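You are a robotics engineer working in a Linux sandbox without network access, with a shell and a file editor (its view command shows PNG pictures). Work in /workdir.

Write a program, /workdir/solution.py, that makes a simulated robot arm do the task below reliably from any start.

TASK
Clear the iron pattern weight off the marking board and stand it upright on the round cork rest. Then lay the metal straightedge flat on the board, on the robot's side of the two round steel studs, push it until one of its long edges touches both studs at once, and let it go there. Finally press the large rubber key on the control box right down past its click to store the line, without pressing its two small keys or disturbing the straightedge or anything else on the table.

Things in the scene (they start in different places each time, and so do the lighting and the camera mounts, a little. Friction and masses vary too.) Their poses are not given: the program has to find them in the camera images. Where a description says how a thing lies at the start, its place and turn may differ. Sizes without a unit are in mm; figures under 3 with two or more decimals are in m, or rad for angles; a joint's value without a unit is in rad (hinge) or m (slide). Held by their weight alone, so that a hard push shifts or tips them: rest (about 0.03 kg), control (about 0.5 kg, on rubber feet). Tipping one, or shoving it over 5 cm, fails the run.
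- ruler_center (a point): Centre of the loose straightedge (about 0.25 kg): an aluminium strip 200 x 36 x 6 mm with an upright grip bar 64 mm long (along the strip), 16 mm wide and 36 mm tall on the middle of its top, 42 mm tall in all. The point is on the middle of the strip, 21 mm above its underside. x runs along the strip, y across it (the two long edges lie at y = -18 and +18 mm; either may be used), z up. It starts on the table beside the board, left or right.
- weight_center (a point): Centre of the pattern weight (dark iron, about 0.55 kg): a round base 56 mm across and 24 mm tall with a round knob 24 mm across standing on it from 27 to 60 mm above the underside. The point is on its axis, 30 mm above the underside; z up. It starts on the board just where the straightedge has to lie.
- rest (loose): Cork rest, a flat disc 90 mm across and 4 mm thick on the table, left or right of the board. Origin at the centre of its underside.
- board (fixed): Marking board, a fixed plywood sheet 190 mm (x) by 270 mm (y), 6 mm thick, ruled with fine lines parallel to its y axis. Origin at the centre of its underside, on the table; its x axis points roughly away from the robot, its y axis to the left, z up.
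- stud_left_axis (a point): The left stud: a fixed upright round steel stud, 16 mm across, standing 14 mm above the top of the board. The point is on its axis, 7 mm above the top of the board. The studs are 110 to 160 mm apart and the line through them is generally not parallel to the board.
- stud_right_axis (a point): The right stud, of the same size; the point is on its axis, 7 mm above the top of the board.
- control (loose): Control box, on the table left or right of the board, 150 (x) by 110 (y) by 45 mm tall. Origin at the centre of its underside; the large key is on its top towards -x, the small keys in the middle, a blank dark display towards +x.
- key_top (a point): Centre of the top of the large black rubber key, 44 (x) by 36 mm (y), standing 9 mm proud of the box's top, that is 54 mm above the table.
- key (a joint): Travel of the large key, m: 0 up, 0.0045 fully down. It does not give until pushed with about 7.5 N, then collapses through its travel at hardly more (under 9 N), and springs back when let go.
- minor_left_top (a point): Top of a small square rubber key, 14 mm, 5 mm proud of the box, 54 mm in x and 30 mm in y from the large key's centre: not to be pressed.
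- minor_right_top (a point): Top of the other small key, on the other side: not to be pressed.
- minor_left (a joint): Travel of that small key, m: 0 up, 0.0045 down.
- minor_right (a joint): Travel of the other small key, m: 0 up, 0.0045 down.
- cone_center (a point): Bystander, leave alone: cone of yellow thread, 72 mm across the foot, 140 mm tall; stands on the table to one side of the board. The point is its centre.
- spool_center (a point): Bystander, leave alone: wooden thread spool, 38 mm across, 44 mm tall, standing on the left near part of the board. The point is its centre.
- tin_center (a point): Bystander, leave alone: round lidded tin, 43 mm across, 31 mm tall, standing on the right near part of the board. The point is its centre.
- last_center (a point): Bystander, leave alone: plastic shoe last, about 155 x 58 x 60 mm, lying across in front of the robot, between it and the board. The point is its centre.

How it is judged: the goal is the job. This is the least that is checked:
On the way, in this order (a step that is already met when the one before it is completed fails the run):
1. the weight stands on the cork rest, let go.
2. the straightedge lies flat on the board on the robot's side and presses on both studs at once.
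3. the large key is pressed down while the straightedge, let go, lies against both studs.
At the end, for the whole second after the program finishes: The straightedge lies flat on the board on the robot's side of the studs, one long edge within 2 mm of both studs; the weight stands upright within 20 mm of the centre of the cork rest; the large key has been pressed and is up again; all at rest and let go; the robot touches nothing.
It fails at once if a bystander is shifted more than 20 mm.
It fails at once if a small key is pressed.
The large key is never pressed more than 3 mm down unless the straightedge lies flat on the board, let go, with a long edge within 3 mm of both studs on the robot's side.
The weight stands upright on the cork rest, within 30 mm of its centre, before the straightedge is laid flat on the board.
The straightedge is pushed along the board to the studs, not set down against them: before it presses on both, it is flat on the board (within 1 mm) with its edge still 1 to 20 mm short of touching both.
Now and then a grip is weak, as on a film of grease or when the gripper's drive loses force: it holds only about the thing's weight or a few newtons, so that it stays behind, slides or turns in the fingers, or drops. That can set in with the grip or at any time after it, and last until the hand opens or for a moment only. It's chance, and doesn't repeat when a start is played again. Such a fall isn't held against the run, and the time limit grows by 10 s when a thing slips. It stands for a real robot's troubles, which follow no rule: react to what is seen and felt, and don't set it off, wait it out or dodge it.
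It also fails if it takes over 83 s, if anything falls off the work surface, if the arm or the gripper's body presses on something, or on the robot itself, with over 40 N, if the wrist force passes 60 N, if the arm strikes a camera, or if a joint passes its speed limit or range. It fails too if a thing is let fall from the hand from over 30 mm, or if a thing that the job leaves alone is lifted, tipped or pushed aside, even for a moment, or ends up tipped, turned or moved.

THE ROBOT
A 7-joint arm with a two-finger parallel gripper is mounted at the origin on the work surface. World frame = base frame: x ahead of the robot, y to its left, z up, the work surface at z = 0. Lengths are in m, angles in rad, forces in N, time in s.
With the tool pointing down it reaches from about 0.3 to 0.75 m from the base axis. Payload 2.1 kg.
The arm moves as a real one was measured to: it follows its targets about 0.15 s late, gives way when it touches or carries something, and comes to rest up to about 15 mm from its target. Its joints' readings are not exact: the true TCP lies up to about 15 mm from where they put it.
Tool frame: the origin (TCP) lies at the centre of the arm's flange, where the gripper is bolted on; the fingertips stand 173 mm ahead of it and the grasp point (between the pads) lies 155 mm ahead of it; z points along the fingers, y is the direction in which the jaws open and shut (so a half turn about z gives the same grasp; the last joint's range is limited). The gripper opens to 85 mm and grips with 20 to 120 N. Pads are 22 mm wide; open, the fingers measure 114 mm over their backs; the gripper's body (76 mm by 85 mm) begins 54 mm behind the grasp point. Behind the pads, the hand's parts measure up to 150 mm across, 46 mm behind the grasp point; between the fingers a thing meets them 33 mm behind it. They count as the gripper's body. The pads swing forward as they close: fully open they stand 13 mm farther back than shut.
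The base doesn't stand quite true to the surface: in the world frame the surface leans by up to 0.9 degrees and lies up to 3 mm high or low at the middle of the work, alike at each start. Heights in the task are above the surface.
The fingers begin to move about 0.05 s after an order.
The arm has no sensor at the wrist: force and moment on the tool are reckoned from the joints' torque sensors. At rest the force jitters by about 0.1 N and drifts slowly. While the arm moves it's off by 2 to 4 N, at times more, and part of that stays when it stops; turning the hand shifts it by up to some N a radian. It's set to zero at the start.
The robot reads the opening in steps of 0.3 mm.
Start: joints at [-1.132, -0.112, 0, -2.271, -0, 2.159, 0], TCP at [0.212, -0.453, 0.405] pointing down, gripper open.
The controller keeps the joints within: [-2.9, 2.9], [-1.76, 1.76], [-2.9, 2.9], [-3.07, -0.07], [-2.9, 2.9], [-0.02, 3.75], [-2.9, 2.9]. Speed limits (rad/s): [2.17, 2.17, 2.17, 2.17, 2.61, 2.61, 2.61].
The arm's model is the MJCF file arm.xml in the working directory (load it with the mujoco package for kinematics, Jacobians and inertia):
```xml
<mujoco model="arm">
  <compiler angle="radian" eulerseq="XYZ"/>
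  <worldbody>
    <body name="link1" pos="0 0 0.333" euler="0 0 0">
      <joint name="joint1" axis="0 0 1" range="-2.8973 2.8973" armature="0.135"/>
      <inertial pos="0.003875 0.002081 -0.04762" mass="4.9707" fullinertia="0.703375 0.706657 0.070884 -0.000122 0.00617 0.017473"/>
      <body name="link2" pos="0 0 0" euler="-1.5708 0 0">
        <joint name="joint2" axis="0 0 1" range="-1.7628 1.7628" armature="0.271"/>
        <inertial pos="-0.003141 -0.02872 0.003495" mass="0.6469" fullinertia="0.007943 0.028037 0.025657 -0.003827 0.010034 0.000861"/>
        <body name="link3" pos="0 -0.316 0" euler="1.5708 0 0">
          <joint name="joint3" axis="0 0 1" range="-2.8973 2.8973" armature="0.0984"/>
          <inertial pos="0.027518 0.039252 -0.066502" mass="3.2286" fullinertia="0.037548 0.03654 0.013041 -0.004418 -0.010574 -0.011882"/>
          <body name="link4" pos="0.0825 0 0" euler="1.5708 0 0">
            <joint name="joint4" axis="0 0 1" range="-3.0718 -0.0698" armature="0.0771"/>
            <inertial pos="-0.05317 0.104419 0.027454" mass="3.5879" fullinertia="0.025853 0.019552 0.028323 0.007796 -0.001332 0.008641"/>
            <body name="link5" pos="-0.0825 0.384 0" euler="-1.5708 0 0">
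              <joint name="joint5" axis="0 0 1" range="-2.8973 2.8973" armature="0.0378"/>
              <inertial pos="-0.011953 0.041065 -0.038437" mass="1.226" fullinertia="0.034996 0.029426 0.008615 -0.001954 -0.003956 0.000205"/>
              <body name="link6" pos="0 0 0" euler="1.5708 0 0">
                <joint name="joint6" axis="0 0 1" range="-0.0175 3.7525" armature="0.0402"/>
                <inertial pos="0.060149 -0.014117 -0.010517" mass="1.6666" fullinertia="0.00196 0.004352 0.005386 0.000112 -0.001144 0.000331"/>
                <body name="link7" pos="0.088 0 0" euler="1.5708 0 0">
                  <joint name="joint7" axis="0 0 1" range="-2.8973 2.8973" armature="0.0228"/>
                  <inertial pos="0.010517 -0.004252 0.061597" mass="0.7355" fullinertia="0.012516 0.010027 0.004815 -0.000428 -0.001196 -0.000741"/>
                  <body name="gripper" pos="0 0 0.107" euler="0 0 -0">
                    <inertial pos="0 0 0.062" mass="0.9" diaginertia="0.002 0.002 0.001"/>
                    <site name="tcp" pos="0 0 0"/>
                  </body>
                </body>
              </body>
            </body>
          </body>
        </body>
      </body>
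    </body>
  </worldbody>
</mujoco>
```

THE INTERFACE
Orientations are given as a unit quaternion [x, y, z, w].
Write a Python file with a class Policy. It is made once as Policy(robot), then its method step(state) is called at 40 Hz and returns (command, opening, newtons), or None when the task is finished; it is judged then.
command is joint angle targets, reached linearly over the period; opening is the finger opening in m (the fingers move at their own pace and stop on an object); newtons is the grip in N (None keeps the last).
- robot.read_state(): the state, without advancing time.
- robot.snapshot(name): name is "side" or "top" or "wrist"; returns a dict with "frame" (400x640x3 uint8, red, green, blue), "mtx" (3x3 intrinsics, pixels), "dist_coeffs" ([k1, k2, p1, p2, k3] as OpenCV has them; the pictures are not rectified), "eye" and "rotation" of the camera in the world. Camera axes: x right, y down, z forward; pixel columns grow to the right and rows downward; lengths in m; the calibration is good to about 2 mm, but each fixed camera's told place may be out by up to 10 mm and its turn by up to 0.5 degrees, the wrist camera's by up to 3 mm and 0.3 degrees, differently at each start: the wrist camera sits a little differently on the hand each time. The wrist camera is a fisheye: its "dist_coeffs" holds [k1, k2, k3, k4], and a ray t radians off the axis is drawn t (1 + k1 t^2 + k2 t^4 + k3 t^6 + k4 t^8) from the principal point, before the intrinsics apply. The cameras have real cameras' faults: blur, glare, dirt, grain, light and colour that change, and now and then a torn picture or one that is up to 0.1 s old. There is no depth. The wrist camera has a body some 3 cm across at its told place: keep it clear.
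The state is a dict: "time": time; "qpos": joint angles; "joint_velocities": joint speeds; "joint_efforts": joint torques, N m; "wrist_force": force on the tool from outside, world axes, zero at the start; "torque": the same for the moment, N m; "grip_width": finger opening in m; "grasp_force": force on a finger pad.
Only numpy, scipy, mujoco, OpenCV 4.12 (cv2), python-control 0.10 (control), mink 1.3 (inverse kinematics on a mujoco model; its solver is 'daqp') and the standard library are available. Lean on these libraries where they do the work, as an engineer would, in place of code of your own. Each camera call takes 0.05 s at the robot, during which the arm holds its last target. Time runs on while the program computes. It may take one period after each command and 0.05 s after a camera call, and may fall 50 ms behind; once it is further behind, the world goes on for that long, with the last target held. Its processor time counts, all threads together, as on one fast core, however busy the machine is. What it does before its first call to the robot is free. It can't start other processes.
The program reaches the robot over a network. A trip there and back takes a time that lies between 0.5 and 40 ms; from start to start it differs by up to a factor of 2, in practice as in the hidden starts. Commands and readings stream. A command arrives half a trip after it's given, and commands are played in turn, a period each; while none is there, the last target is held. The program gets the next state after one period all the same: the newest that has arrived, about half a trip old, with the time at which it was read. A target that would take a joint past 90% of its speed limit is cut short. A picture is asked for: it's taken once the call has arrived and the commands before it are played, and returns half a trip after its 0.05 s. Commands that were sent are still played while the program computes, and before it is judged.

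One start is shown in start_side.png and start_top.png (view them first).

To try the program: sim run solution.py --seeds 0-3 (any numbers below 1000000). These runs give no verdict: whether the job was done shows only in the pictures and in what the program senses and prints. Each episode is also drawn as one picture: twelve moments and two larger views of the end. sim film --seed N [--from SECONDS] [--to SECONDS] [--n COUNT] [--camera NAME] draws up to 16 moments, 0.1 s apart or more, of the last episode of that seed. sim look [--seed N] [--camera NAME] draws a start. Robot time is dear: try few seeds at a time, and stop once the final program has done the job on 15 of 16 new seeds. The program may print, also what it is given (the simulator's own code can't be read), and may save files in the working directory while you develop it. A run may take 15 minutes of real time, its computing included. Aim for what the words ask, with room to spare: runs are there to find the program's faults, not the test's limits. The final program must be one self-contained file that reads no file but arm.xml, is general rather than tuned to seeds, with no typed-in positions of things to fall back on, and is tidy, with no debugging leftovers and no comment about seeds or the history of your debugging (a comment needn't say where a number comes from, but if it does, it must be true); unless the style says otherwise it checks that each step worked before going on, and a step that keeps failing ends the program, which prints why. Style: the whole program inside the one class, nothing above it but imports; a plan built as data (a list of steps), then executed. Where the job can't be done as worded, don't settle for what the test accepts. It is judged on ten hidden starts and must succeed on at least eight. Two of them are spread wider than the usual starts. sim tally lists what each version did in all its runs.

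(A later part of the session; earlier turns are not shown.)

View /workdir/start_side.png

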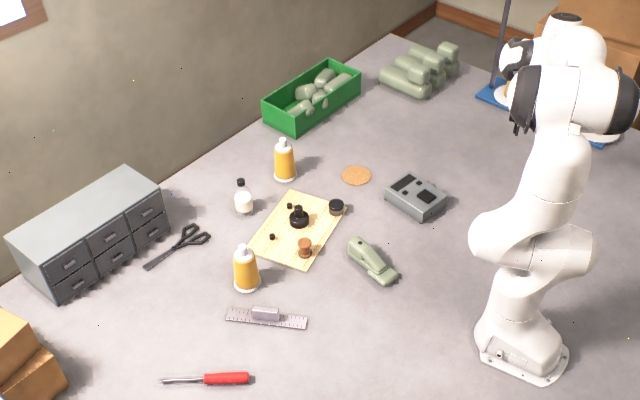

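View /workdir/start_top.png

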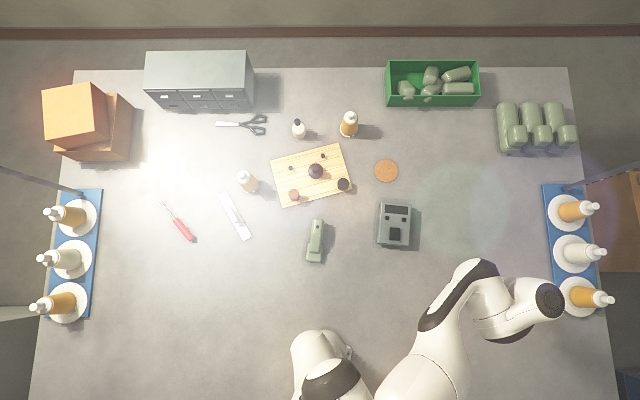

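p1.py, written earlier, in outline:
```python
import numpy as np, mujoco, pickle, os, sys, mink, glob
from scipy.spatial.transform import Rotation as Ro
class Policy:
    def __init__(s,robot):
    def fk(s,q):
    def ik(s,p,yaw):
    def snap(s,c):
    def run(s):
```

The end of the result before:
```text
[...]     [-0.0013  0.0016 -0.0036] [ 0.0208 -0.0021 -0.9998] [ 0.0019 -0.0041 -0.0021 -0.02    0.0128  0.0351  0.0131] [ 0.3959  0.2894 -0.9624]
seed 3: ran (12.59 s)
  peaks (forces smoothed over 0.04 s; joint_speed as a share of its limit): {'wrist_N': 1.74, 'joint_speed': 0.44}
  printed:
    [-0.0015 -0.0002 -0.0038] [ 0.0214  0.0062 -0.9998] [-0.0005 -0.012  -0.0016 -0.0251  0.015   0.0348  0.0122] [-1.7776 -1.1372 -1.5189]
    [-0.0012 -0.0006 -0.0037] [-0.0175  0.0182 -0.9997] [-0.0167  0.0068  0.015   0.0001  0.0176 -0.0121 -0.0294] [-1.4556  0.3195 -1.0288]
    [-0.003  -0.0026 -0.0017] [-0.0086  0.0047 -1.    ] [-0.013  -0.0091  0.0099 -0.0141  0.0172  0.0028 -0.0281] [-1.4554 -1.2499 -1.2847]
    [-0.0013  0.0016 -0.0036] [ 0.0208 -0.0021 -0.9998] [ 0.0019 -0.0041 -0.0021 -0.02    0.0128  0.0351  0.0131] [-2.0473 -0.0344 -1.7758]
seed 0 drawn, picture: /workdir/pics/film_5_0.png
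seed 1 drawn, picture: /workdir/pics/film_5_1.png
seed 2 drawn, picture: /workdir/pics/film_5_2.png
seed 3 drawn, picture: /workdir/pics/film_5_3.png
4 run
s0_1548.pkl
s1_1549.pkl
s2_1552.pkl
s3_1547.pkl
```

```bash
cd /workdir; cat > v.py <<'E'
import pickle,glob,cv2,numpy as np
from scipy.spatial.transform import Rotation as Ro
import mujoco
np.set_printoptions(precision=4,suppress=True,linewidth=150)
m=mujoco.MjModel.from_xml_path('arm.xml'); d=mujoco.MjData(m)
rows=[]
for f in sorted(glob.glob('d/s*.pkl')):
    P,L=pickle.load(open(f,'rb'))
    rows.append(np.hstack([P[i]['frame'][...,::-1] for i in (5,7,9)]))
    for x in P[4::2]:
        d.qpos[:]=x['q']; mujoco.mj_kinematics(m,d); p=d.site_xpos[0]; R=d.site_xmat[0].reshape(3,3)
        print(R.T@(x['eye']-p), (Ro.from_matrix(R.T)*Ro.from_quat(x['rotation'])).as_euler('xyz',degrees=True))
cv2.imwrite('m.png',np.vstack(rows))
for st,q,x in L[::6]:
    d.qpos[:]=st['qpos']; mujoco.mj_kinematics(m,d)
    print(round(st['time'],3),(st['qpos']-q).round(3),(d.site_xpos[0]-x[:3]).round(3),st['wrist_force'].round(1))
E
python v.py; python -c "import matplotlib"
```

View /workdir/m.png

```text
[-0.0689 -0.0063  0.0315] [-15.9472   0.0183 -90.0006]
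[-0.0689 -0.0063  0.0315] [-15.9461   0.018  -89.9993]
[-0.0689 -0.0064  0.0315] [-15.9459   0.0193 -90.0001]
[-0.0689 -0.0063  0.0315] [-15.9456   0.0176 -90.0005]
[-0.0689 -0.0064  0.0315] [-15.9457   0.019  -90.0004]
[-0.0689 -0.0063  0.0315] [-15.9465   0.0173 -90.0008]
[-0.0689 -0.0064  0.0315] [-15.9454   0.0192 -90.0006]
[-0.0689 -0.0063  0.0315] [-15.9448   0.0187 -90.0004]
[-0.0689 -0.0063  0.0315] [-15.946    0.0184 -89.9997]
[-0.0689 -0.0064  0.0315] [-15.9458   0.0186 -90.001 ]
[-0.0689 -0.0063  0.0315] [-15.9457   0.0187 -89.9985]
[-0.0689 -0.0063  0.0315] [-15.9439   0.0185 -89.9992]
[-0.0689 -0.0063  0.0315] [-15.9465   0.019  -89.9982]
[-0.0689 -0.0063  0.0315] [-15.9468   0.0177 -90.0017]
[-0.0689 -0.0063  0.0315] [-15.9467   0.018  -89.9999]
[-0.0689 -0.0063  0.0315] [-15.9467   0.0181 -89.9997]
[-0.0689 -0.0064  0.0315] [-15.9459   0.0183 -90.0006]
[-0.0689 -0.0063  0.0315] [-15.9462   0.0176 -90.0005]
[-0.0689 -0.0063  0.0315] [-15.9458   0.0179 -90.0006]
[-0.0689 -0.0063  0.0315] [-15.9446   0.0191 -89.9995]
0.0 [-0.     0.001 -0.     0.001  0.    -0.004 -0.   ] [-0. -0. -0.] [0. 0. 0.]
0.575 [-0.002  0.005 -0.002  0.005 -0.    -0.003  0.001] [-0.001 -0.002 -0.001] [ 0.1 -0.2  0.3]
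0.725 [-0.012  0.026 -0.011  0.02  -0.002  0.002  0.007] [-0.007 -0.012 -0.004] [-0.1 -0.2 -0.5]
0.875 [-0.031  0.069 -0.027  0.05  -0.006  0.014  0.018] [-0.017 -0.03  -0.01 ] [-1.6 -0.5  0.1]
1.025 [-0.053  0.121 -0.043  0.08  -0.017  0.036  0.035] [-0.024 -0.052 -0.018] [-1.4 -1.1  0.1]
1.175 [-0.078  0.15  -0.056  0.089 -0.036  0.054  0.055] [-0.03  -0.07  -0.024] [-0.2 -0.2 -0.5]
1.325 [-0.103  0.146 -0.066  0.071 -0.051  0.065  0.07 ] [-0.035 -0.081 -0.025] [-0.  -0.4  0.5]
1.475 [-0.118  0.11  -0.074  0.028 -0.058  0.072  0.074] [-0.038 -0.085 -0.025] [0.7 0.  0.1]
1.625 [-0.115  0.052 -0.08  -0.028 -0.054  0.074  0.074] [-0.04  -0.083 -0.025] [1.  0.8 0.2]
1.775 [-0.093 -0.016 -0.083 -0.093 -0.041  0.082  0.071] [-0.043 -0.074 -0.025] [ 0.4  1.5 -0.9]
1.925 [-0.062 -0.071 -0.081 -0.136 -0.022  0.084  0.067] [-0.043 -0.062 -0.023] [2.1 2.1 0.5]
2.075 [-0.035 -0.105 -0.071 -0.151 -0.004  0.081  0.058] [-0.04  -0.047 -0.016] [ 1.2  2.2 -0.6]
2.225 [-0.018 -0.106 -0.052 -0.137  0.007  0.077  0.047] [-0.032 -0.031 -0.012] [1.9 3.7 0.3]
2.375 [-0.008 -0.078 -0.031 -0.102  0.015  0.067  0.036] [-0.021 -0.016 -0.008] [ 1.4  4.3 -0.2]
2.525 [-0.003 -0.043 -0.012 -0.061  0.018  0.054  0.026] [-0.01  -0.005 -0.006] [ 0.8  4.  -0.4]
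2.675 [-0.001 -0.02  -0.002 -0.034  0.017  0.042  0.019] [-0.003 -0.    -0.004] [ 0.9  3.7 -0.6]
2.825 [-0.    -0.012 -0.002 -0.026  0.015  0.037  0.014] [-0.001 -0.    -0.004] [ 0.5  3.8 -0.9]
2.975 [-0.    -0.012 -0.002 -0.025  0.015  0.035  0.013] [-0.001 -0.    -0.004] [-0.1  3.8 -0.9]
3.125 [-0.    -0.012 -0.002 -0.025  0.015  0.035  0.012] [-0.002 -0.    -0.004] [ 0.   3.8 -0.7]
3.275 [-0.    -0.012 -0.002 -0.025  0.015  0.035  0.012] [-0.002 -0.    -0.004] [ 0.2  3.7 -0.7]
3.608 [-0.001 -0.012 -0.002 -0.025  0.015  0.034  0.012] [-0.002 -0.    -0.003] [ 0.1  3.9 -0.6]
3.758 [-0.001 -0.022 -0.005 -0.013  0.019  0.014  0.008] [-0.004 -0.     0.004] [ 0.1  3.6 -0.9]
3.908 [-0.003 -0.051 -0.014  0.015  0.031 -0.043 -0.004] [-0.01  -0.     0.025] [-0.1  3.8  0.7]
4.058 [-0.006 -0.087 -0.02   0.046  0.05  -0.127 -0.027] [-0.017 -0.     0.049] [0.1 4.2 1.5]
4.208 [-0.012 -0.118 -0.018  0.043  0.076 -0.16  -0.06 ] [-0.02  -0.001  0.058] [1.1 3.1 0.5]
4.358 [-0.022 -0.124 -0.003  0.018  0.091 -0.143 -0.082] [-0.02  -0.003  0.051] [ 0.3  4.1 -0.6]
4.508 [-0.026 -0.094  0.01  -0.     0.08  -0.1   -0.075] [-0.015 -0.003  0.034] [ 1.4  2.3 -0.8]
4.658 [-0.023 -0.039  0.015 -0.003  0.049 -0.052 -0.052] [-0.008 -0.002  0.013] [ 1.1  3.  -0.3]
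4.808 [-0.019  0.001  0.015 -0.003  0.024 -0.018 -0.034] [-0.003 -0.001 -0.003] [ 1.6  4.  -0. ]
4.958 [-0.018  0.007  0.015 -0.002  0.018 -0.012 -0.03 ] [-0.002 -0.001 -0.005] [1.1 3.2 0.9]
5.108 [-0.017  0.007  0.015  0.     0.018 -0.012 -0.029] [-0.001 -0.001 -0.004] [1.4 3.3 1.1]
5.258 [-0.017  0.007  0.015  0.     0.018 -0.012 -0.029] [-0.001 -0.001 -0.004] [1.1 3.5 1.1]
5.408 [-0.017  0.007  0.015  0.     0.018 -0.012 -0.029] [-0.001 -0.001 -0.004] [1.2 3.3 1. ]
5.742 [-0.017  0.007  0.015  0.     0.017 -0.012 -0.03 ] [-0.001 -0.001 -0.004] [1.1 3.5 1. ]
5.892 [-0.023  0.013  0.007  0.008  0.014 -0.014 -0.042] [ 0.001 -0.009 -0.004] [1.1 3.4 0.9]
6.042 [-0.037  0.029 -0.015  0.027  0.006 -0.019 -0.074] [ 0.007 -0.029 -0.004] [1.4 2.  1. ]
6.192 [-0.05   0.05  -0.048  0.051 -0.006 -0.025 -0.115] [ 0.017 -0.054 -0.004] [1.  1.1 0.1]
6.342 [-0.066  0.058 -0.065  0.056 -0.013 -0.028 -0.15 ] [ 0.026 -0.069 -0.005] [ 1.   1.6 -0.7]
6.492 [-0.081  0.037 -0.063  0.034 -0.005 -0.027 -0.174] [ 0.028 -0.074 -0.005] [ 3.3  1.5 -0.7]
6.642 [-0.093 -0.002 -0.041 -0.002  0.02  -0.02  -0.181] [ 0.023 -0.068 -0.003] [2.5 3.5 0.4]
6.792 [-0.096 -0.037 -0.009 -0.034  0.05  -0.01  -0.165] [ 0.014 -0.053 -0.001] [ 2.2  3.8 -0.5]
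6.942 [-0.075 -0.058  0.01  -0.053  0.056 -0.    -0.122] [ 0.002 -0.035  0.   ] [2.  4.4 0.1]
7.092 [-0.037 -0.049  0.014 -0.043  0.039  0.003 -0.067] [-0.006 -0.015  0.002] [1.2 3.4 0.1]
7.242 [-0.015 -0.027  0.014 -0.026  0.023  0.003 -0.033] [-0.007 -0.003  0.001] [ 0.7  3.2 -0. ]
7.392 [-0.013 -0.013  0.012 -0.017  0.018  0.003 -0.028] [-0.005 -0.002 -0.001] [0.6 2.3 0.5]
7.542 [-0.013 -0.009  0.01  -0.014  0.017  0.003 -0.028] [-0.003 -0.003 -0.002] [0.  2.8 0.3]
7.692 [-0.013 -0.009  0.01  -0.014  0.017  0.003 -0.028] [-0.003 -0.003 -0.002] [0.1 2.8 0.3]
7.842 [-0.013 -0.009  0.01  -0.014  0.017  0.003 -0.028] [-0.003 -0.003 -0.002] [0.1 2.9 0.5]
8.175 [-0.012 -0.009  0.01  -0.014  0.017  0.003 -0.028] [-0.003 -0.002 -0.002] [0.1 3.  0.7]
8.325 [ 0.001  0.001  0.006 -0.003  0.009 -0.001 -0.014] [-0.003  0.003 -0.002] [0.2 2.9 0.6]
8.475 [ 0.044  0.034 -0.007  0.03  -0.017 -0.01   0.03 ] [-0.003  0.02  -0.002] [-0.   3.4  0.6]
8.625 [ 0.106  0.093 -0.023  0.085 -0.069 -0.025  0.119] [ 0.001  0.045 -0.002] [0.2 5.5 1.1]
8.775 [ 0.139  0.156 -0.013  0.133 -0.131 -0.039  0.214] [ 0.008  0.069 -0.005] [ 1.4  6.1 -0.5]
8.925 [ 0.118  0.177  0.045  0.15  -0.138 -0.047  0.266] [ 0.012  0.087 -0.006] [ 1.4  5.1 -0.2]
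9.075 [ 0.087  0.143  0.109  0.129 -0.095 -0.051  0.277] [ 0.013  0.1   -0.006] [ 2.   4.4 -0.5]
9.225 [ 0.088  0.073  0.126  0.075 -0.038 -0.047  0.259] [ 0.011  0.104 -0.005] [2.1 5.4 0.1]
9.375 [ 0.101 -0.002  0.111  0.007  0.005 -0.036  0.227] [ 0.006  0.101 -0.003] [ 1.2  3.1 -0.2]
9.525 [ 0.103 -0.063  0.082 -0.058  0.043 -0.019  0.182] [ 0.001  0.093 -0.   ] [1.9 4.4 0.4]
9.675 [ 0.09  -0.11   0.052 -0.115  0.057  0.005  0.133] [-0.008  0.08   0.001] [ 1.7  3.6 -0.3]
9.825 [ 0.069 -0.118  0.03  -0.129  0.051  0.019  0.096] [-0.011  0.064  0.003] [0.7 3.2 0.3]
9.975 [ 0.044 -0.091  0.014 -0.108  0.038  0.031  0.064] [-0.01   0.044  0.002] [ 0.7  2.6 -0.8]
10.125 [ 0.021 -0.051  0.003 -0.072  0.026  0.037  0.036] [-0.007  0.022 -0.001] [1.4 2.6 0.8]
10.275 [ 0.006 -0.018 -0.002 -0.038  0.018  0.038  0.019] [-0.004  0.007 -0.003] [ 1.7  2.3 -0.3]
10.425 [ 0.002 -0.005 -0.002 -0.022  0.014  0.037  0.013] [-0.002  0.002 -0.004] [1.8 3.4 0.4]
10.575 [ 0.002 -0.004 -0.002 -0.02   0.013  0.036  0.013] [-0.001  0.002 -0.004] [1.5 3.4 0.4]
10.725 [ 0.002 -0.004 -0.002 -0.02   0.013  0.035  0.013] [-0.001  0.002 -0.004] [1.6 3.3 0.1]
10.875 [ 0.002 -0.004 -0.002 -0.02   0.013  0.035  0.013] [-0.001  0.002 -0.004] [1.8 3.6 0.2]
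11.025 [ 0.002 -0.004 -0.002 -0.02   0.013  0.035  0.013] [-0.001  0.002 -0.004] [2.2 3.8 0.3]
```

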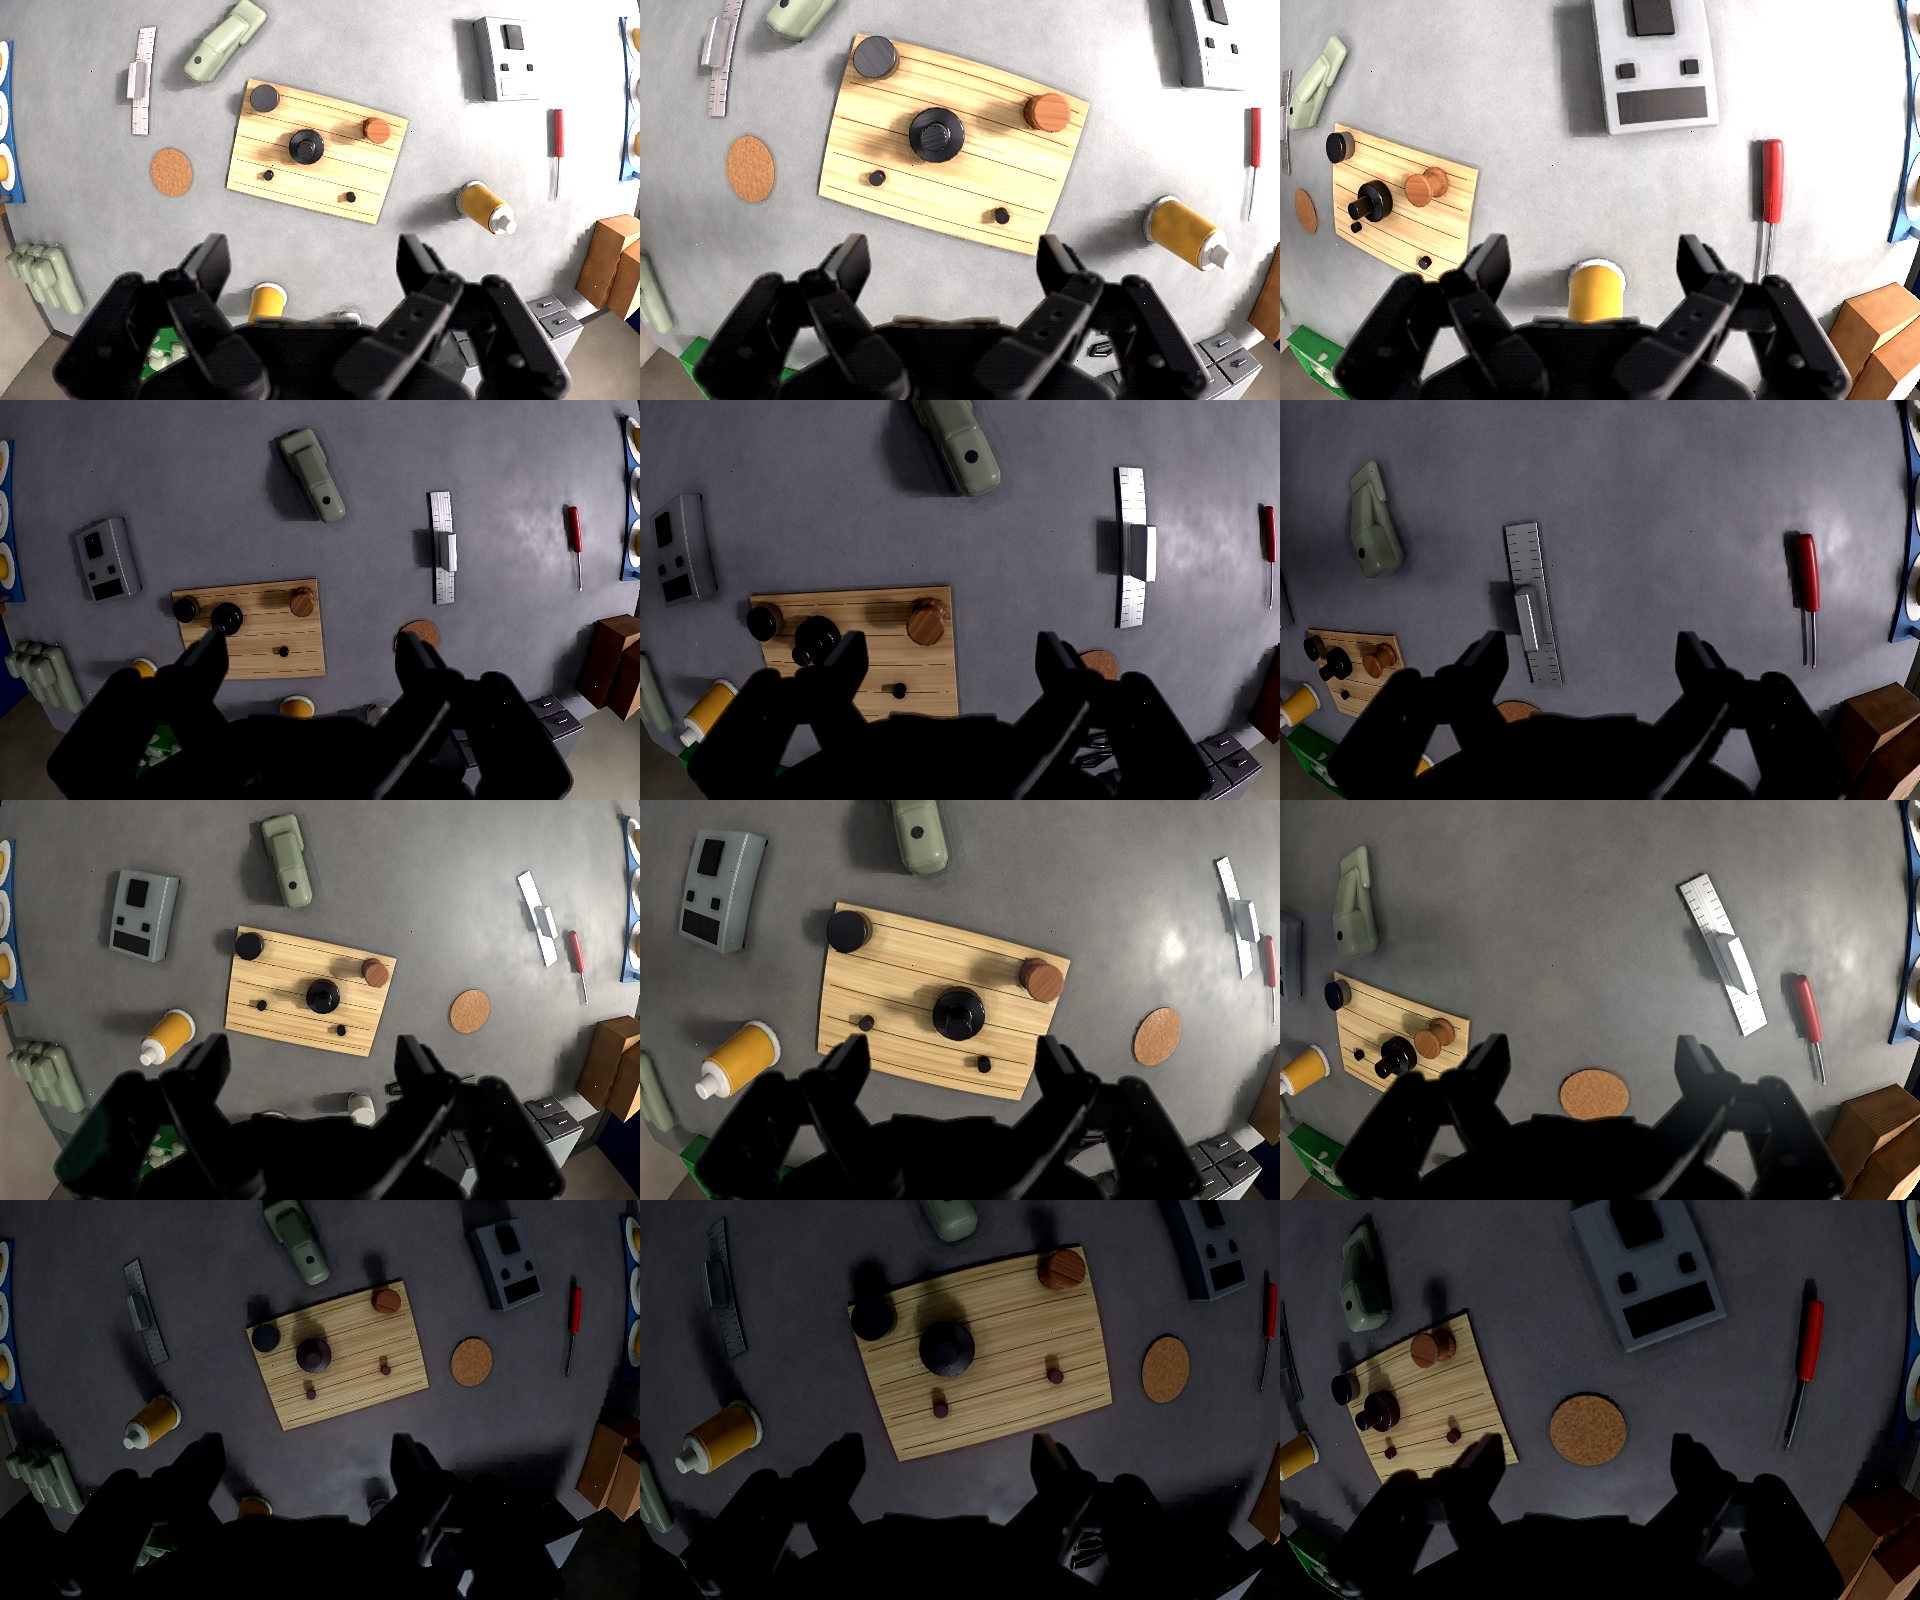

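```bash
cd /workdir; cat > fit.py <<'E'
import pickle,glob,numpy as np,mujoco
from scipy.optimize import least_squares
np.set_printoptions(precision=3,suppress=True,linewidth=150)
P,L=pickle.load(open(sorted(glob.glob('d/s*.pkl'))[0],'rb'))
T=np.array([l[0]['time'] for l in L]);Q=np.array([l[0]['qpos'] for l in L]);C=np.array([l[1] for l in L])
class Arm:
    def __init__(s,p,q0):
        s.m=mujoco.MjModel.from_xml_path('arm.xml'); s.m.opt.timestep=.0025; s.m.opt.integrator=3; s.m.opt.gravity[:]=0
        s.m.dof_frictionloss[:]=p[0:7]; s.m.dof_damping[:]=p[7:14]; s.kq=p[14:21]; s.kx=np.repeat(p[21:23],3); s.dx=np.repeat(p[23:25],3)
        s.m.dof_solimp[:,0]=.99;s.m.dof_solimp[:,1]=.999
        s.d=mujoco.MjData(s.m); s.d.qpos[:]=q0; mujoco.mj_forward(s.m,s.d); s.J=np.zeros((6,7)); s.f=np.zeros(6)
    def step(s,c):
        mujoco.mj_jacSite(s.m,s.d,s.J[:3],s.J[3:],0); e=c-s.d.qpos
        s.d.qfrc_applied[:]=s.kq*e+s.J.T@(s.kx*(s.J@e)-s.dx*(s.J@s.d.qvel)+s.f); mujoco.mj_step(s.m,s.d)
def sim(p):
    a=Arm(p,Q[1]); ts=np.arange(T[1],T[-1],.0025); out=[]
    Tc=np.ravel(np.c_[T[1:]+p[25],T[1:]+p[25]+.0249]); Cc=np.stack([C[:-1],C[1:]],1).reshape(-1,7); Tc=np.maximum.accumulate(Tc)
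    cs=np.stack([np.interp(ts,Tc,Cc[:,j]) for j in range(7)],1)
    for c in cs: out.append(a.d.qpos.copy()); a.step(c)
    out=np.array(out); return np.stack([np.interp(T[1:],ts,out[:,j]) for j in range(7)],1)
if __name__=='__main__':
    p0=np.array([.5,.8,.5,.8,.6,.5,.4, 4,6,5,5,3,2,1, 40,30,50,25,35,25,10, 750,15,37,2,.01])
    print((sim(p0)-Q[1:]).std(0))
    f=lambda x:np.r_[(sim(p0*np.exp(x))-Q[1:]).ravel(),x*.01]
    r=least_squares(f,np.zeros(26),max_nfev=15,diff_step=None,jac=lambda x:(lambda f0:np.stack([(f(x+.02*e)-f0)/.02 for e in np.eye(26)],1))(f(x)))
    p=p0*np.exp(r.x); print(p,(sim(p)-Q[1:]).std(0)); np.save('arm_p.npy',p)
E
time python fit.py
```

```text
[0.029 0.027 0.02  0.023 0.016 0.022 0.04 ]
[  0.532   0.558   0.546   0.765   0.475   0.695   0.288   4.192   5.485   4.096   2.486   2.986   1.931   0.49   31.974  22.415  34.206   7.72
  25.424  20.413   4.128 613.311  10.437  38.96    1.347   0.098] [0.001 0.002 0.001 0.001 0.002 0.001 0.001]

real	0m26.595s
user	0m30.813s
sys	0m0.155s
```

```bash
cd /workdir; cat > tune.py <<'E'
import numpy as np,mujoco,mink,itertools
from fit import Arm
from p1 import Policy
from scipy.spatial.transform import Rotation as Ro
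p=np.load('arm_p.npy'); s=Policy(None); q0=np.array([-1.132,-.112,0,-2.271,0,2.159,0])
s.cfg.update(q0); s.p.set_target(q0); pp,R=s.fk(q0); cur=np.r_[pp,-1.132]; ref=[];marks=[];load=[]
for goal,T,l in (([.54,0,.62,0],2.2,0),([.6,0.03,.32,.3],1.5,0),([.61,.035,.21,.3],1.2,0),([.61,.035,.24,.3],.7,5.4),([.62,.3,.24,.3],1.5,5.4),([.62,.3,.21,.3],1.5,5.4),([.45,-.3,.32,0],2,0),([.45,-.3,.19,0],1.2,0),([.45,-.3,.27,0],.8,2.5),([.58,0,.27,1.6],2,2.5),([.58,0,.2,1.6],1.2,2.5),([.6,0,.2,1.6],1.5,0)):
    goal=np.array(goal); n=int(T*40)
    for i in range(n+20):
        u=min(1,(i+1)/n); x=cur+(goal-cur)*u**3*(10-15*u+6*u*u); ref.append(s.ik(x[:3],x[3])); load.append(l)
    cur=goal; marks.append(len(ref)-1)
ref=np.array(ref)
def run(ki,lead,lag,c,e0,ff,delay=4,vs=.3):
    a=Arm(p,q0); I=np.zeros(7); cmds=[q0]*(delay+1); E=[];A=[]; fr=np.zeros(7); J=np.zeros((6,7))
    for k in range(len(ref)):
        q=a.d.qpos.copy(); r=ref[max(0,k-lag)]; v=(ref[k]-ref[max(0,k-1)])*40
        e=r-q; I+=.025*(ki*np.clip(e,-vs,vs)+c*np.tanh(e/e0))
        fr+=(np.sign(v)-fr)*np.minimum(1,np.abs(v)*.025/.002)
        mujoco.mj_jacSite(a.m,a.d,J[:3],J[3:],0); K=np.diag([32,22,34,8,25,20,4.])+J.T@(np.repeat([610,10],3)[:,None]*J)
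        cmds.append(ref[k]+lead*v+I+ff*np.linalg.solve(K,fr*np.array([.53,.56,.55,.76,.48,.7,.29])))
        a.f[2]=-load[k]
        for j in range(10): a.step(cmds[-delay-2]+(cmds[-delay-1]-cmds[-delay-2])*(j+1)/10) if len(cmds)>delay+1 else 0
        p1,R1=s.fk(q); p2,R2=s.fk(r); E.append(np.linalg.norm(p1+.165*R1[:,2]-p2-.165*R2[:,2])*1e3); A.append(np.degrees(Ro.from_matrix(R1.T@R2).magnitude()))
    E=np.array(E);A=np.array(A); m=np.array(marks)
    return f'end {E[m].mean():.1f}/{E[m].max():.1f} ang {A[m].mean():.2f}/{A[m].max():.2f} early {E[m-10].mean():.1f}/{E[m-10].max():.1f} ang {A[m-10].mean():.2f} all {E.mean():.1f}/{E[200:].max():.1f}'
if __name__=='__main__':
  for a in [(0,0,7,0,1,0),(3,0,7,0,1,0),(3,.08,5,0,1,0),(3,.08,5,.03,.003,0),(0,.08,5,0,1,1),(0,.12,5,0,1,1),(2,.12,5,0,1,1),(3,.12,5,0,1,1),(2,.09,5,0,1,1),(2,.12,4,0,1,1),(2,.1,4,0,1,1),(2,.1,5,0,1,.8),(2,.1,5,.01,.003,1),(2,0,9,0,1,1),(2,0,8,0,1,1)]:
    print(a,run(*a))
E
python tune.py
```

```text
(0, 0, 7, 0, 1, 0) end 5.6/11.6 ang 1.51/1.98 early 6.3/11.8 ang 1.62 all 8.8/29.8
(3, 0, 7, 0, 1, 0) end 10.0/16.1 ang 1.59/2.49 early 11.0/19.5 ang 1.62 all 10.0/36.9
(3, 0.08, 5, 0, 1, 0) end 8.4/14.8 ang 1.29/1.84 early 10.4/16.7 ang 1.52 all 9.2/33.3
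(3, 0.08, 5, 0.03, 0.003, 0) end 8.0/18.4 ang 1.33/2.20 early 13.0/18.4 ang 1.36 all 10.8/27.6
(0, 0.08, 5, 0, 1, 1) end 4.8/9.0 ang 0.57/1.23 early 4.7/9.0 ang 0.50 all 6.3/18.1
(0, 0.12, 5, 0, 1, 1) end 5.7/9.4 ang 0.76/1.69 early 5.5/9.4 ang 0.67 all 9.1/34.4
(2, 0.12, 5, 0, 1, 1) end 8.9/13.6 ang 0.93/1.82 early 12.2/23.5 ang 1.14 all 9.4/27.5
(3, 0.12, 5, 0, 1, 1) end 7.0/14.2 ang 0.94/1.91 early 12.5/22.7 ang 1.13 all 9.6/26.2
(2, 0.09, 5, 0, 1, 1) end 8.4/13.7 ang 1.10/1.86 early 9.6/15.7 ang 1.16 all 8.0/22.1
(2, 0.12, 4, 0, 1, 1) end 9.0/13.9 ang 1.20/1.90 early 11.4/17.9 ang 1.37 all 9.2/25.9
(2, 0.1, 4, 0, 1, 1) end 8.8/14.1 ang 1.33/2.34 early 10.2/17.9 ang 1.40 all 8.8/25.0
(2, 0.1, 5, 0, 1, 0.8) end 8.3/13.7 ang 0.98/1.75 early 9.8/16.7 ang 1.07 all 8.1/23.9
(2, 0.1, 5, 0.01, 0.003, 1) end 8.2/13.0 ang 1.06/1.55 early 10.5/17.2 ang 1.23 all 8.6/22.3
(2, 0, 9, 0, 1, 1) end 6.3/9.8 ang 0.76/1.65 early 6.8/12.8 ang 0.65 all 5.9/17.6
(2, 0, 8, 0, 1, 1) end 6.9/11.7 ang 1.06/2.47 early 7.0/12.3 ang 0.90 all 6.4/18.1
```

```bash
cd /workdir; cat > tune2.py <<'E'
from tune import *
def run(ki,damp,lag,ff,gate,loadff=1,kp=0,leak=0,delay=4,soft=1):
    a=Arm(p,q0); I=np.zeros(7); cmds=[q0]*(delay+2); E=[];A=[]; fr=np.zeros(7); J=np.zeros((6,7)); M=np.zeros((7,7))
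    for k in range(len(ref)):
        q=a.d.qpos.copy(); r=ref[max(0,k-lag)]; v=(ref[k]-ref[max(0,k-1)])*40; vl=(r-ref[max(0,k-lag-1)])*40
        acc=(ref[k]-2*ref[max(0,k-1)]+ref[max(0,k-2)])*1600
        e=r-q; I+=.025*(ki*e/(1+(max(abs(vl).max(),abs(v).max())/gate)**2)-leak*abs(vl).max()*I)
        fr+=(np.sign(v)-fr)*np.minimum(1,np.abs(v)*.025/.001)
        mujoco.mj_jacSite(a.m,a.d,J[:3],J[3:],0); K=np.diag([32,22,34,8,25,20,4.])+J.T@(np.repeat([610,10],3)[:,None]*J); K*=soft
        D=np.diag([4.2,5.5,4.1,2.5,3,1.9,.5])+J.T@(np.repeat([39,1.35],3)[:,None]*J)
        Ma=np.zeros(7); mujoco.mj_mulM(a.m,a.d,Ma,acc)
        cmds.append(ref[k]+I+kp*e+np.linalg.solve(K,damp*(D@v+Ma)+loadff*J[2]*load[k]+ff*fr*np.array([.53,.56,.55,.76,.48,.7,.29])))
        a.f[2]=-load[k]
        for j in range(10): a.step(cmds[-delay-2]+(cmds[-delay-1]-cmds[-delay-2])*(j+1)/10)
        p1,R1=s.fk(q); p2,R2=s.fk(r); E.append(np.linalg.norm(p1+.165*R1[:,2]-p2-.165*R2[:,2])*1e3); A.append(np.degrees(Ro.from_matrix(R1.T@R2).magnitude()))
    E=np.array(E);A=np.array(A); m=np.array(marks)
    return f'end {E[m].mean():.1f}/{E[m].max():.1f} ang {A[m].mean():.2f}/{A[m].max():.2f} early {E[m-10].mean():.1f}/{E[m-10].max():.1f} ang {A[m-10].mean():.2f} all {E.mean():.1f}/{E[200:].max():.1f}'
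for a in [(0,0,5,1,1),(0,1,5,1,1),(0,1,6,1,1),(2,1,5,1,.1),(2,1,6,1,.1),(2,1,6,1,.05),(3,1,6,1,.05,1,0,2),(2,1,5,1,.1,1,.3),(2,1,5,1,.1,0),(2,1,5,.7,.1),(2,1,6,1,.1,1,0,2,4,1.2),(2,1,6,1,.1,1,0,2,4,.8),(2,1,6,1,.1,1,0,2,3,1),(2,1,6,1,.1,1,0,2,5,1)]:
    print(a,run(*a))
E
python tune2.py
```

```text
(0, 0, 5, 1, 1) end 2.2/4.3 ang 0.27/0.53 early 2.7/7.5 ang 0.21 all 10.1/52.0
(0, 1, 5, 1, 1) end 0.6/1.5 ang 0.13/0.25 early 0.6/1.5 ang 0.12 all 1.1/5.2
(0, 1, 6, 1, 1) end 0.6/1.5 ang 0.13/0.25 early 0.6/1.5 ang 0.12 all 3.5/19.5
(2, 1, 5, 1, 0.1) end 1.2/2.4 ang 0.30/0.81 early 1.6/4.2 ang 0.30 all 1.9/8.7
(2, 1, 6, 1, 0.1) end 1.3/2.3 ang 0.27/0.70 early 1.7/4.2 ang 0.28 all 4.0/21.9
(2, 1, 6, 1, 0.05) end 1.1/2.2 ang 0.24/0.51 early 1.3/2.8 ang 0.24 all 3.8/20.8
(3, 1, 6, 1, 0.05, 1, 0, 2) end 0.8/2.1 ang 0.24/0.40 early 1.0/2.4 ang 0.25 all 3.7/20.1
(2, 1, 5, 1, 0.1, 1, 0.3) end 0.7/1.6 ang 0.14/0.21 early 0.8/1.9 ang 0.14 all 1.3/5.4
(2, 1, 5, 1, 0.1, 0) end 1.2/2.9 ang 0.34/0.90 early 1.8/4.4 ang 0.37 all 2.0/9.3
(2, 1, 5, 0.7, 0.1) end 0.9/2.2 ang 0.34/0.62 early 1.2/2.9 ang 0.51 all 1.8/7.0
(2, 1, 6, 1, 0.1, 1, 0, 2, 4, 1.2) end 0.4/0.9 ang 0.13/0.25 early 0.6/1.2 ang 0.21 all 2.1/12.2
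(2, 1, 6, 1, 0.1, 1, 0, 2, 4, 0.8) end 2.5/7.2 ang 0.97/1.33 early 3.1/7.2 ang 1.02 all 7.1/32.0
(2, 1, 6, 1, 0.1, 1, 0, 2, 3, 1) end 0.9/1.9 ang 0.18/0.29 early 1.2/2.1 ang 0.19 all 6.2/34.2
(2, 1, 6, 1, 0.1, 1, 0, 2, 5, 1) end 0.8/2.1 ang 0.19/0.27 early 0.9/2.3 ang 0.19 all 1.4/6.1
```

```bash
cd /workdir; cat > v2.py <<'E'
import pickle,glob,cv2,numpy as np
from scipy.spatial.transform import Rotation as Ro
def bird(x,z,c,h,res):
    xs=np.arange(c[0]+h[0],c[0]-h[0],-res); ys=np.arange(c[1]+h[1],c[1]-h[1],-res)
    X,Y=np.meshgrid(xs,ys,indexing='ij'); P=Ro.from_quat(x['rotation']).inv().apply(np.c_[X.ravel(),Y.ravel(),X.ravel()*0+z]-x['eye'])
    f=cv2.fisheye.projectPoints if x['name']=='wrist' else cv2.projectPoints
    uv=f(P[:,None],np.zeros(3),np.zeros(3),x['mtx'],x['dist_coeffs'])[0].reshape(*X.shape,2).astype('f4')
    im=cv2.remap(x['frame'][...,::-1],uv,None,cv2.INTER_CUBIC).astype('f4'); return (255*(im/np.percentile(im,99.5)).clip(0,1)**.7).astype('u1')
if __name__=='__main__':
  rows=[];r2=[]
  for f in sorted(glob.glob('d/s*.pkl')):
    P,L=pickle.load(open(f,'rb'))
    rows.append(np.hstack([bird(P[i],.0,(.53,0),(.35,.6),.002) for i in (0,2,5)]))
  cv2.imwrite('m.png',np.vstack(rows))
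  S=[pickle.load(open(f,'rb'))[0] for f in sorted(glob.glob('d/s*.pkl'))]
  cv2.imwrite('m2.png',np.vstack([np.hstack([bird(S[0][9],.045,(.4,.32),(.15,.15),.0005),bird(S[3][9],.045,(.42,.35),(.15,.15),.0005),bird(S[1][9],.006,(.47,.26),(.15,.15),.0005)]),np.hstack([bird(S[i][7],.006,(.54,0),(.15,.15),.0005) for i in (0,2,3)])]))
E
python v2.py
```

View /workdir/m.png

View /workdir/m2.png

```text
Traceback (most recent call last):
  File "/workdir/v2.py", line 16, in <module>
    cv2.imwrite('m2.png',np.vstack([np.hstack([bird(S[0][9],.045,(.4,.32),(.15,.15),.0005),bird(S[3][9],.045,(.42,.35),(.15,.15),.0005),bird(S[1][9],.006,(.47,.26),(.15,.15),.0005)]),np.hstack([bird(S[i][7],.006,(.54,0),(.15,.15),.0005) for i in (0,2,3)])]))
                                    ~~~~~~~~~^^^^^^^^^^^^^^^^^^^^^^^^^^^^^^^^^^^^^^^^^^^^^^^^^^^^^^^^^^^^^^^^^^^^^^^^^^^^^^^^^^^^^^^^^^^^^^^^^^^^^^^^^^^^^^^^^^^^^^^^^^^^^^^^^^^^^^^^^
ValueError: all the input array dimensions except for the concatenation axis must match exactly, but along dimension 0, the array at index 0 has size 601 and the array at index 1 has size 600
```

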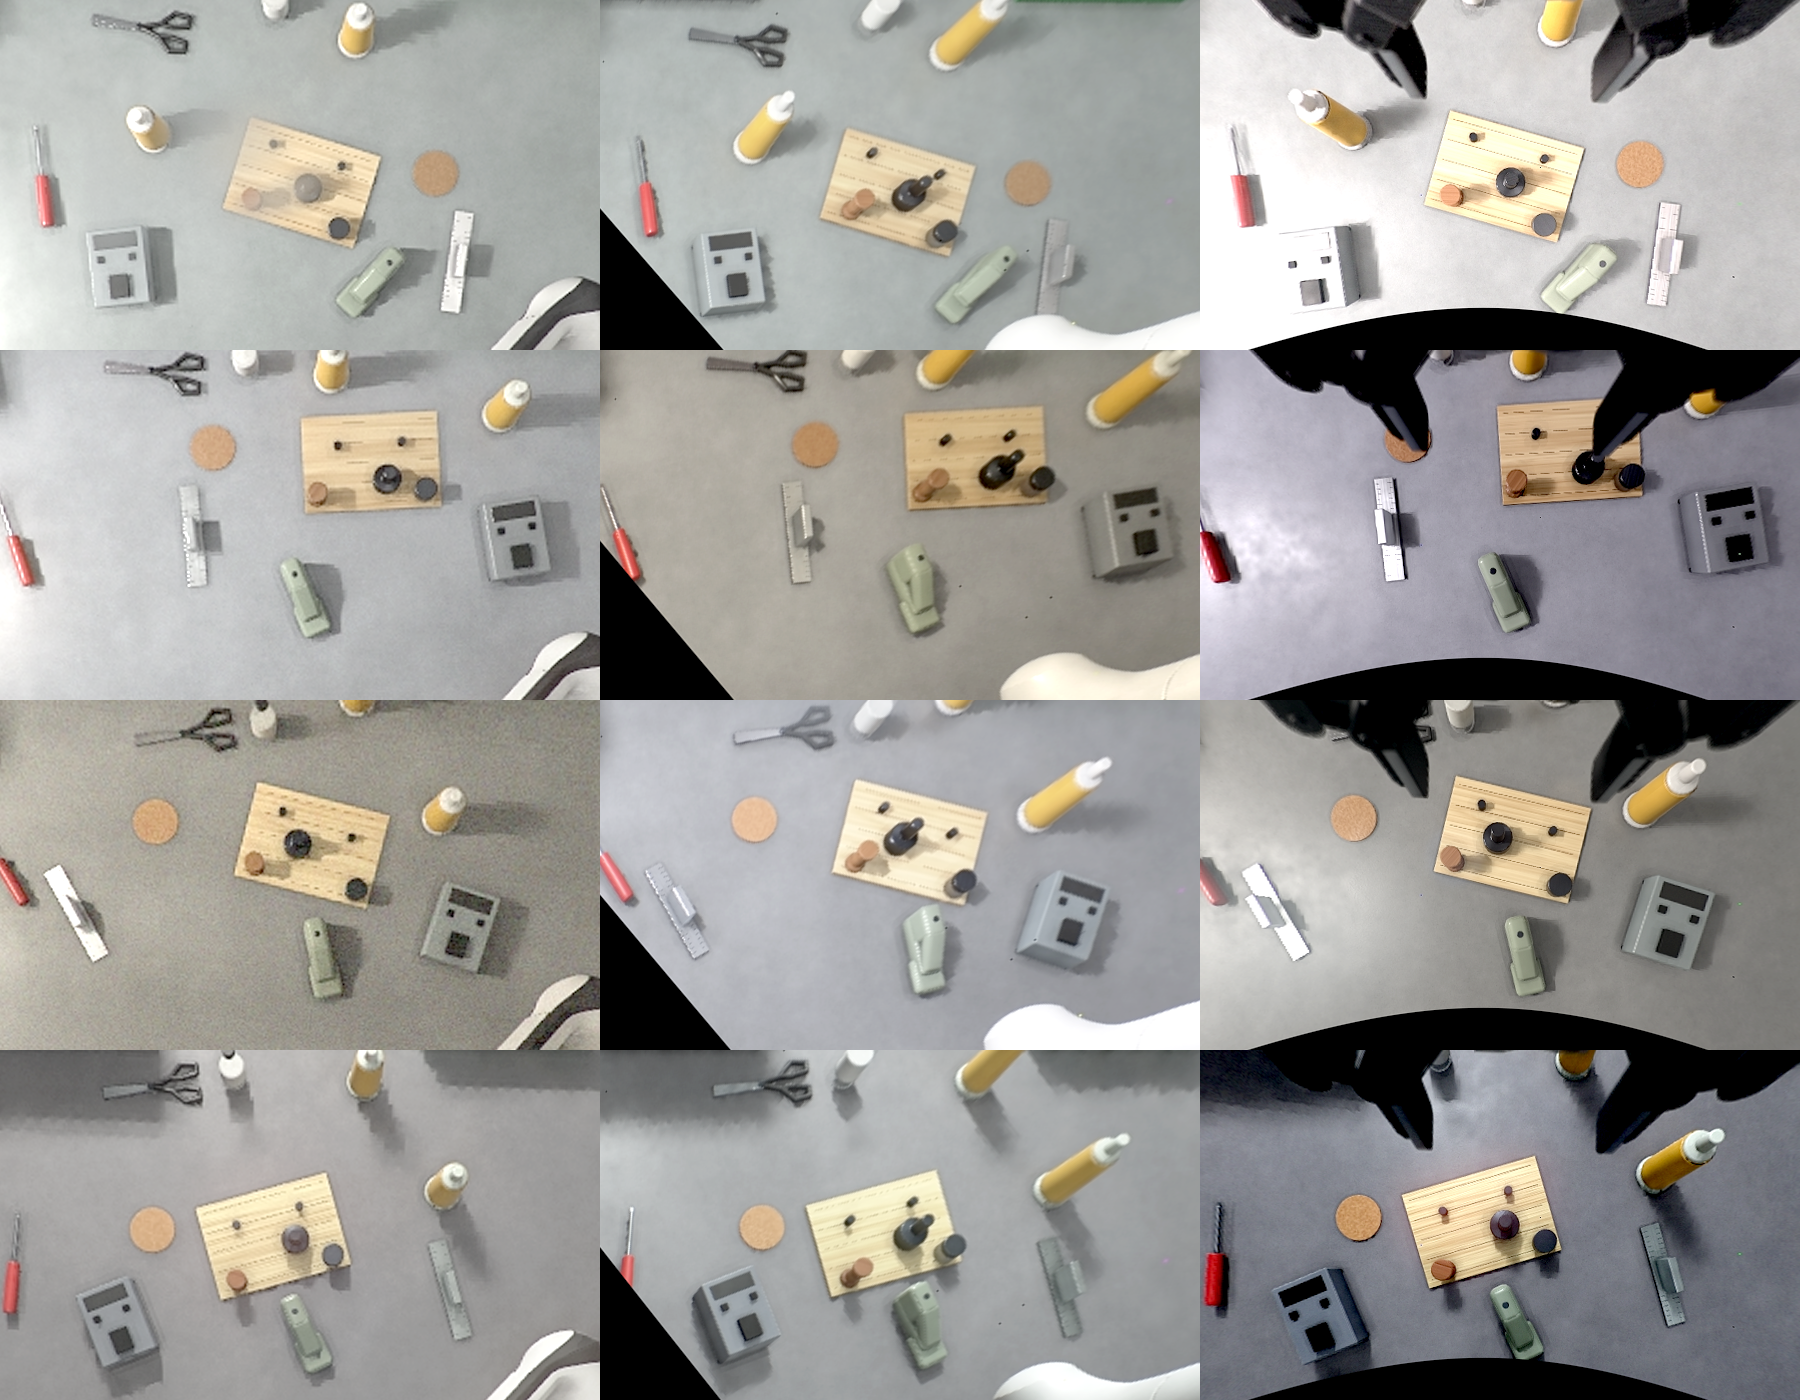

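```text
The path /workdir/m2.png does not exist. Please provide a valid path.
```

```bash
cd /workdir; sed -i 's/xs=np.arange(c\[0\]+h\[0\],c\[0\]-h\[0\],-res); ys=np.arange(c\[1\]+h\[1\],c\[1\]-h\[1\],-res)/xs=c[0]+h[0]-res*np.arange(round(2*h[0]\/res)); ys=c[1]+h[1]-res*np.arange(round(2*h[1]\/res))/' v2.py; python v2.py
```

View /workdir/m2.png

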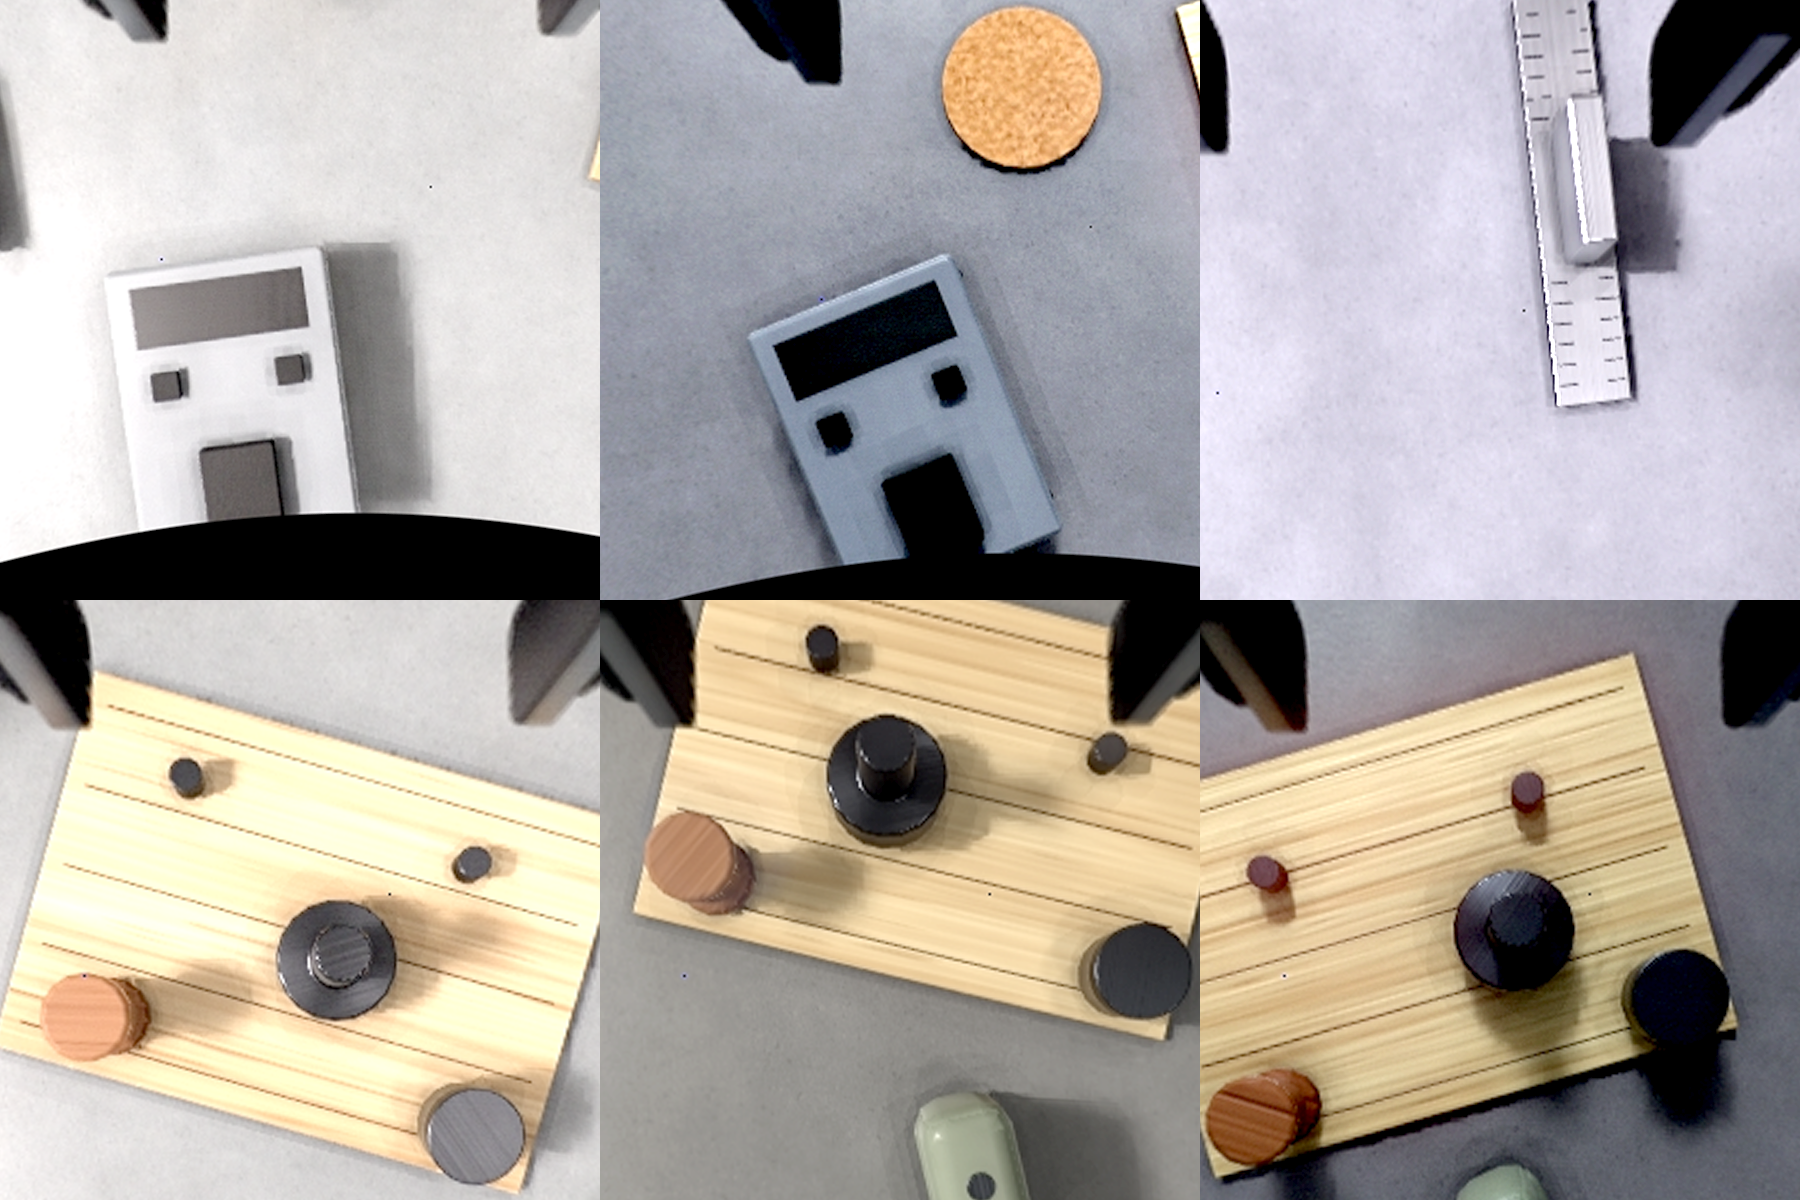

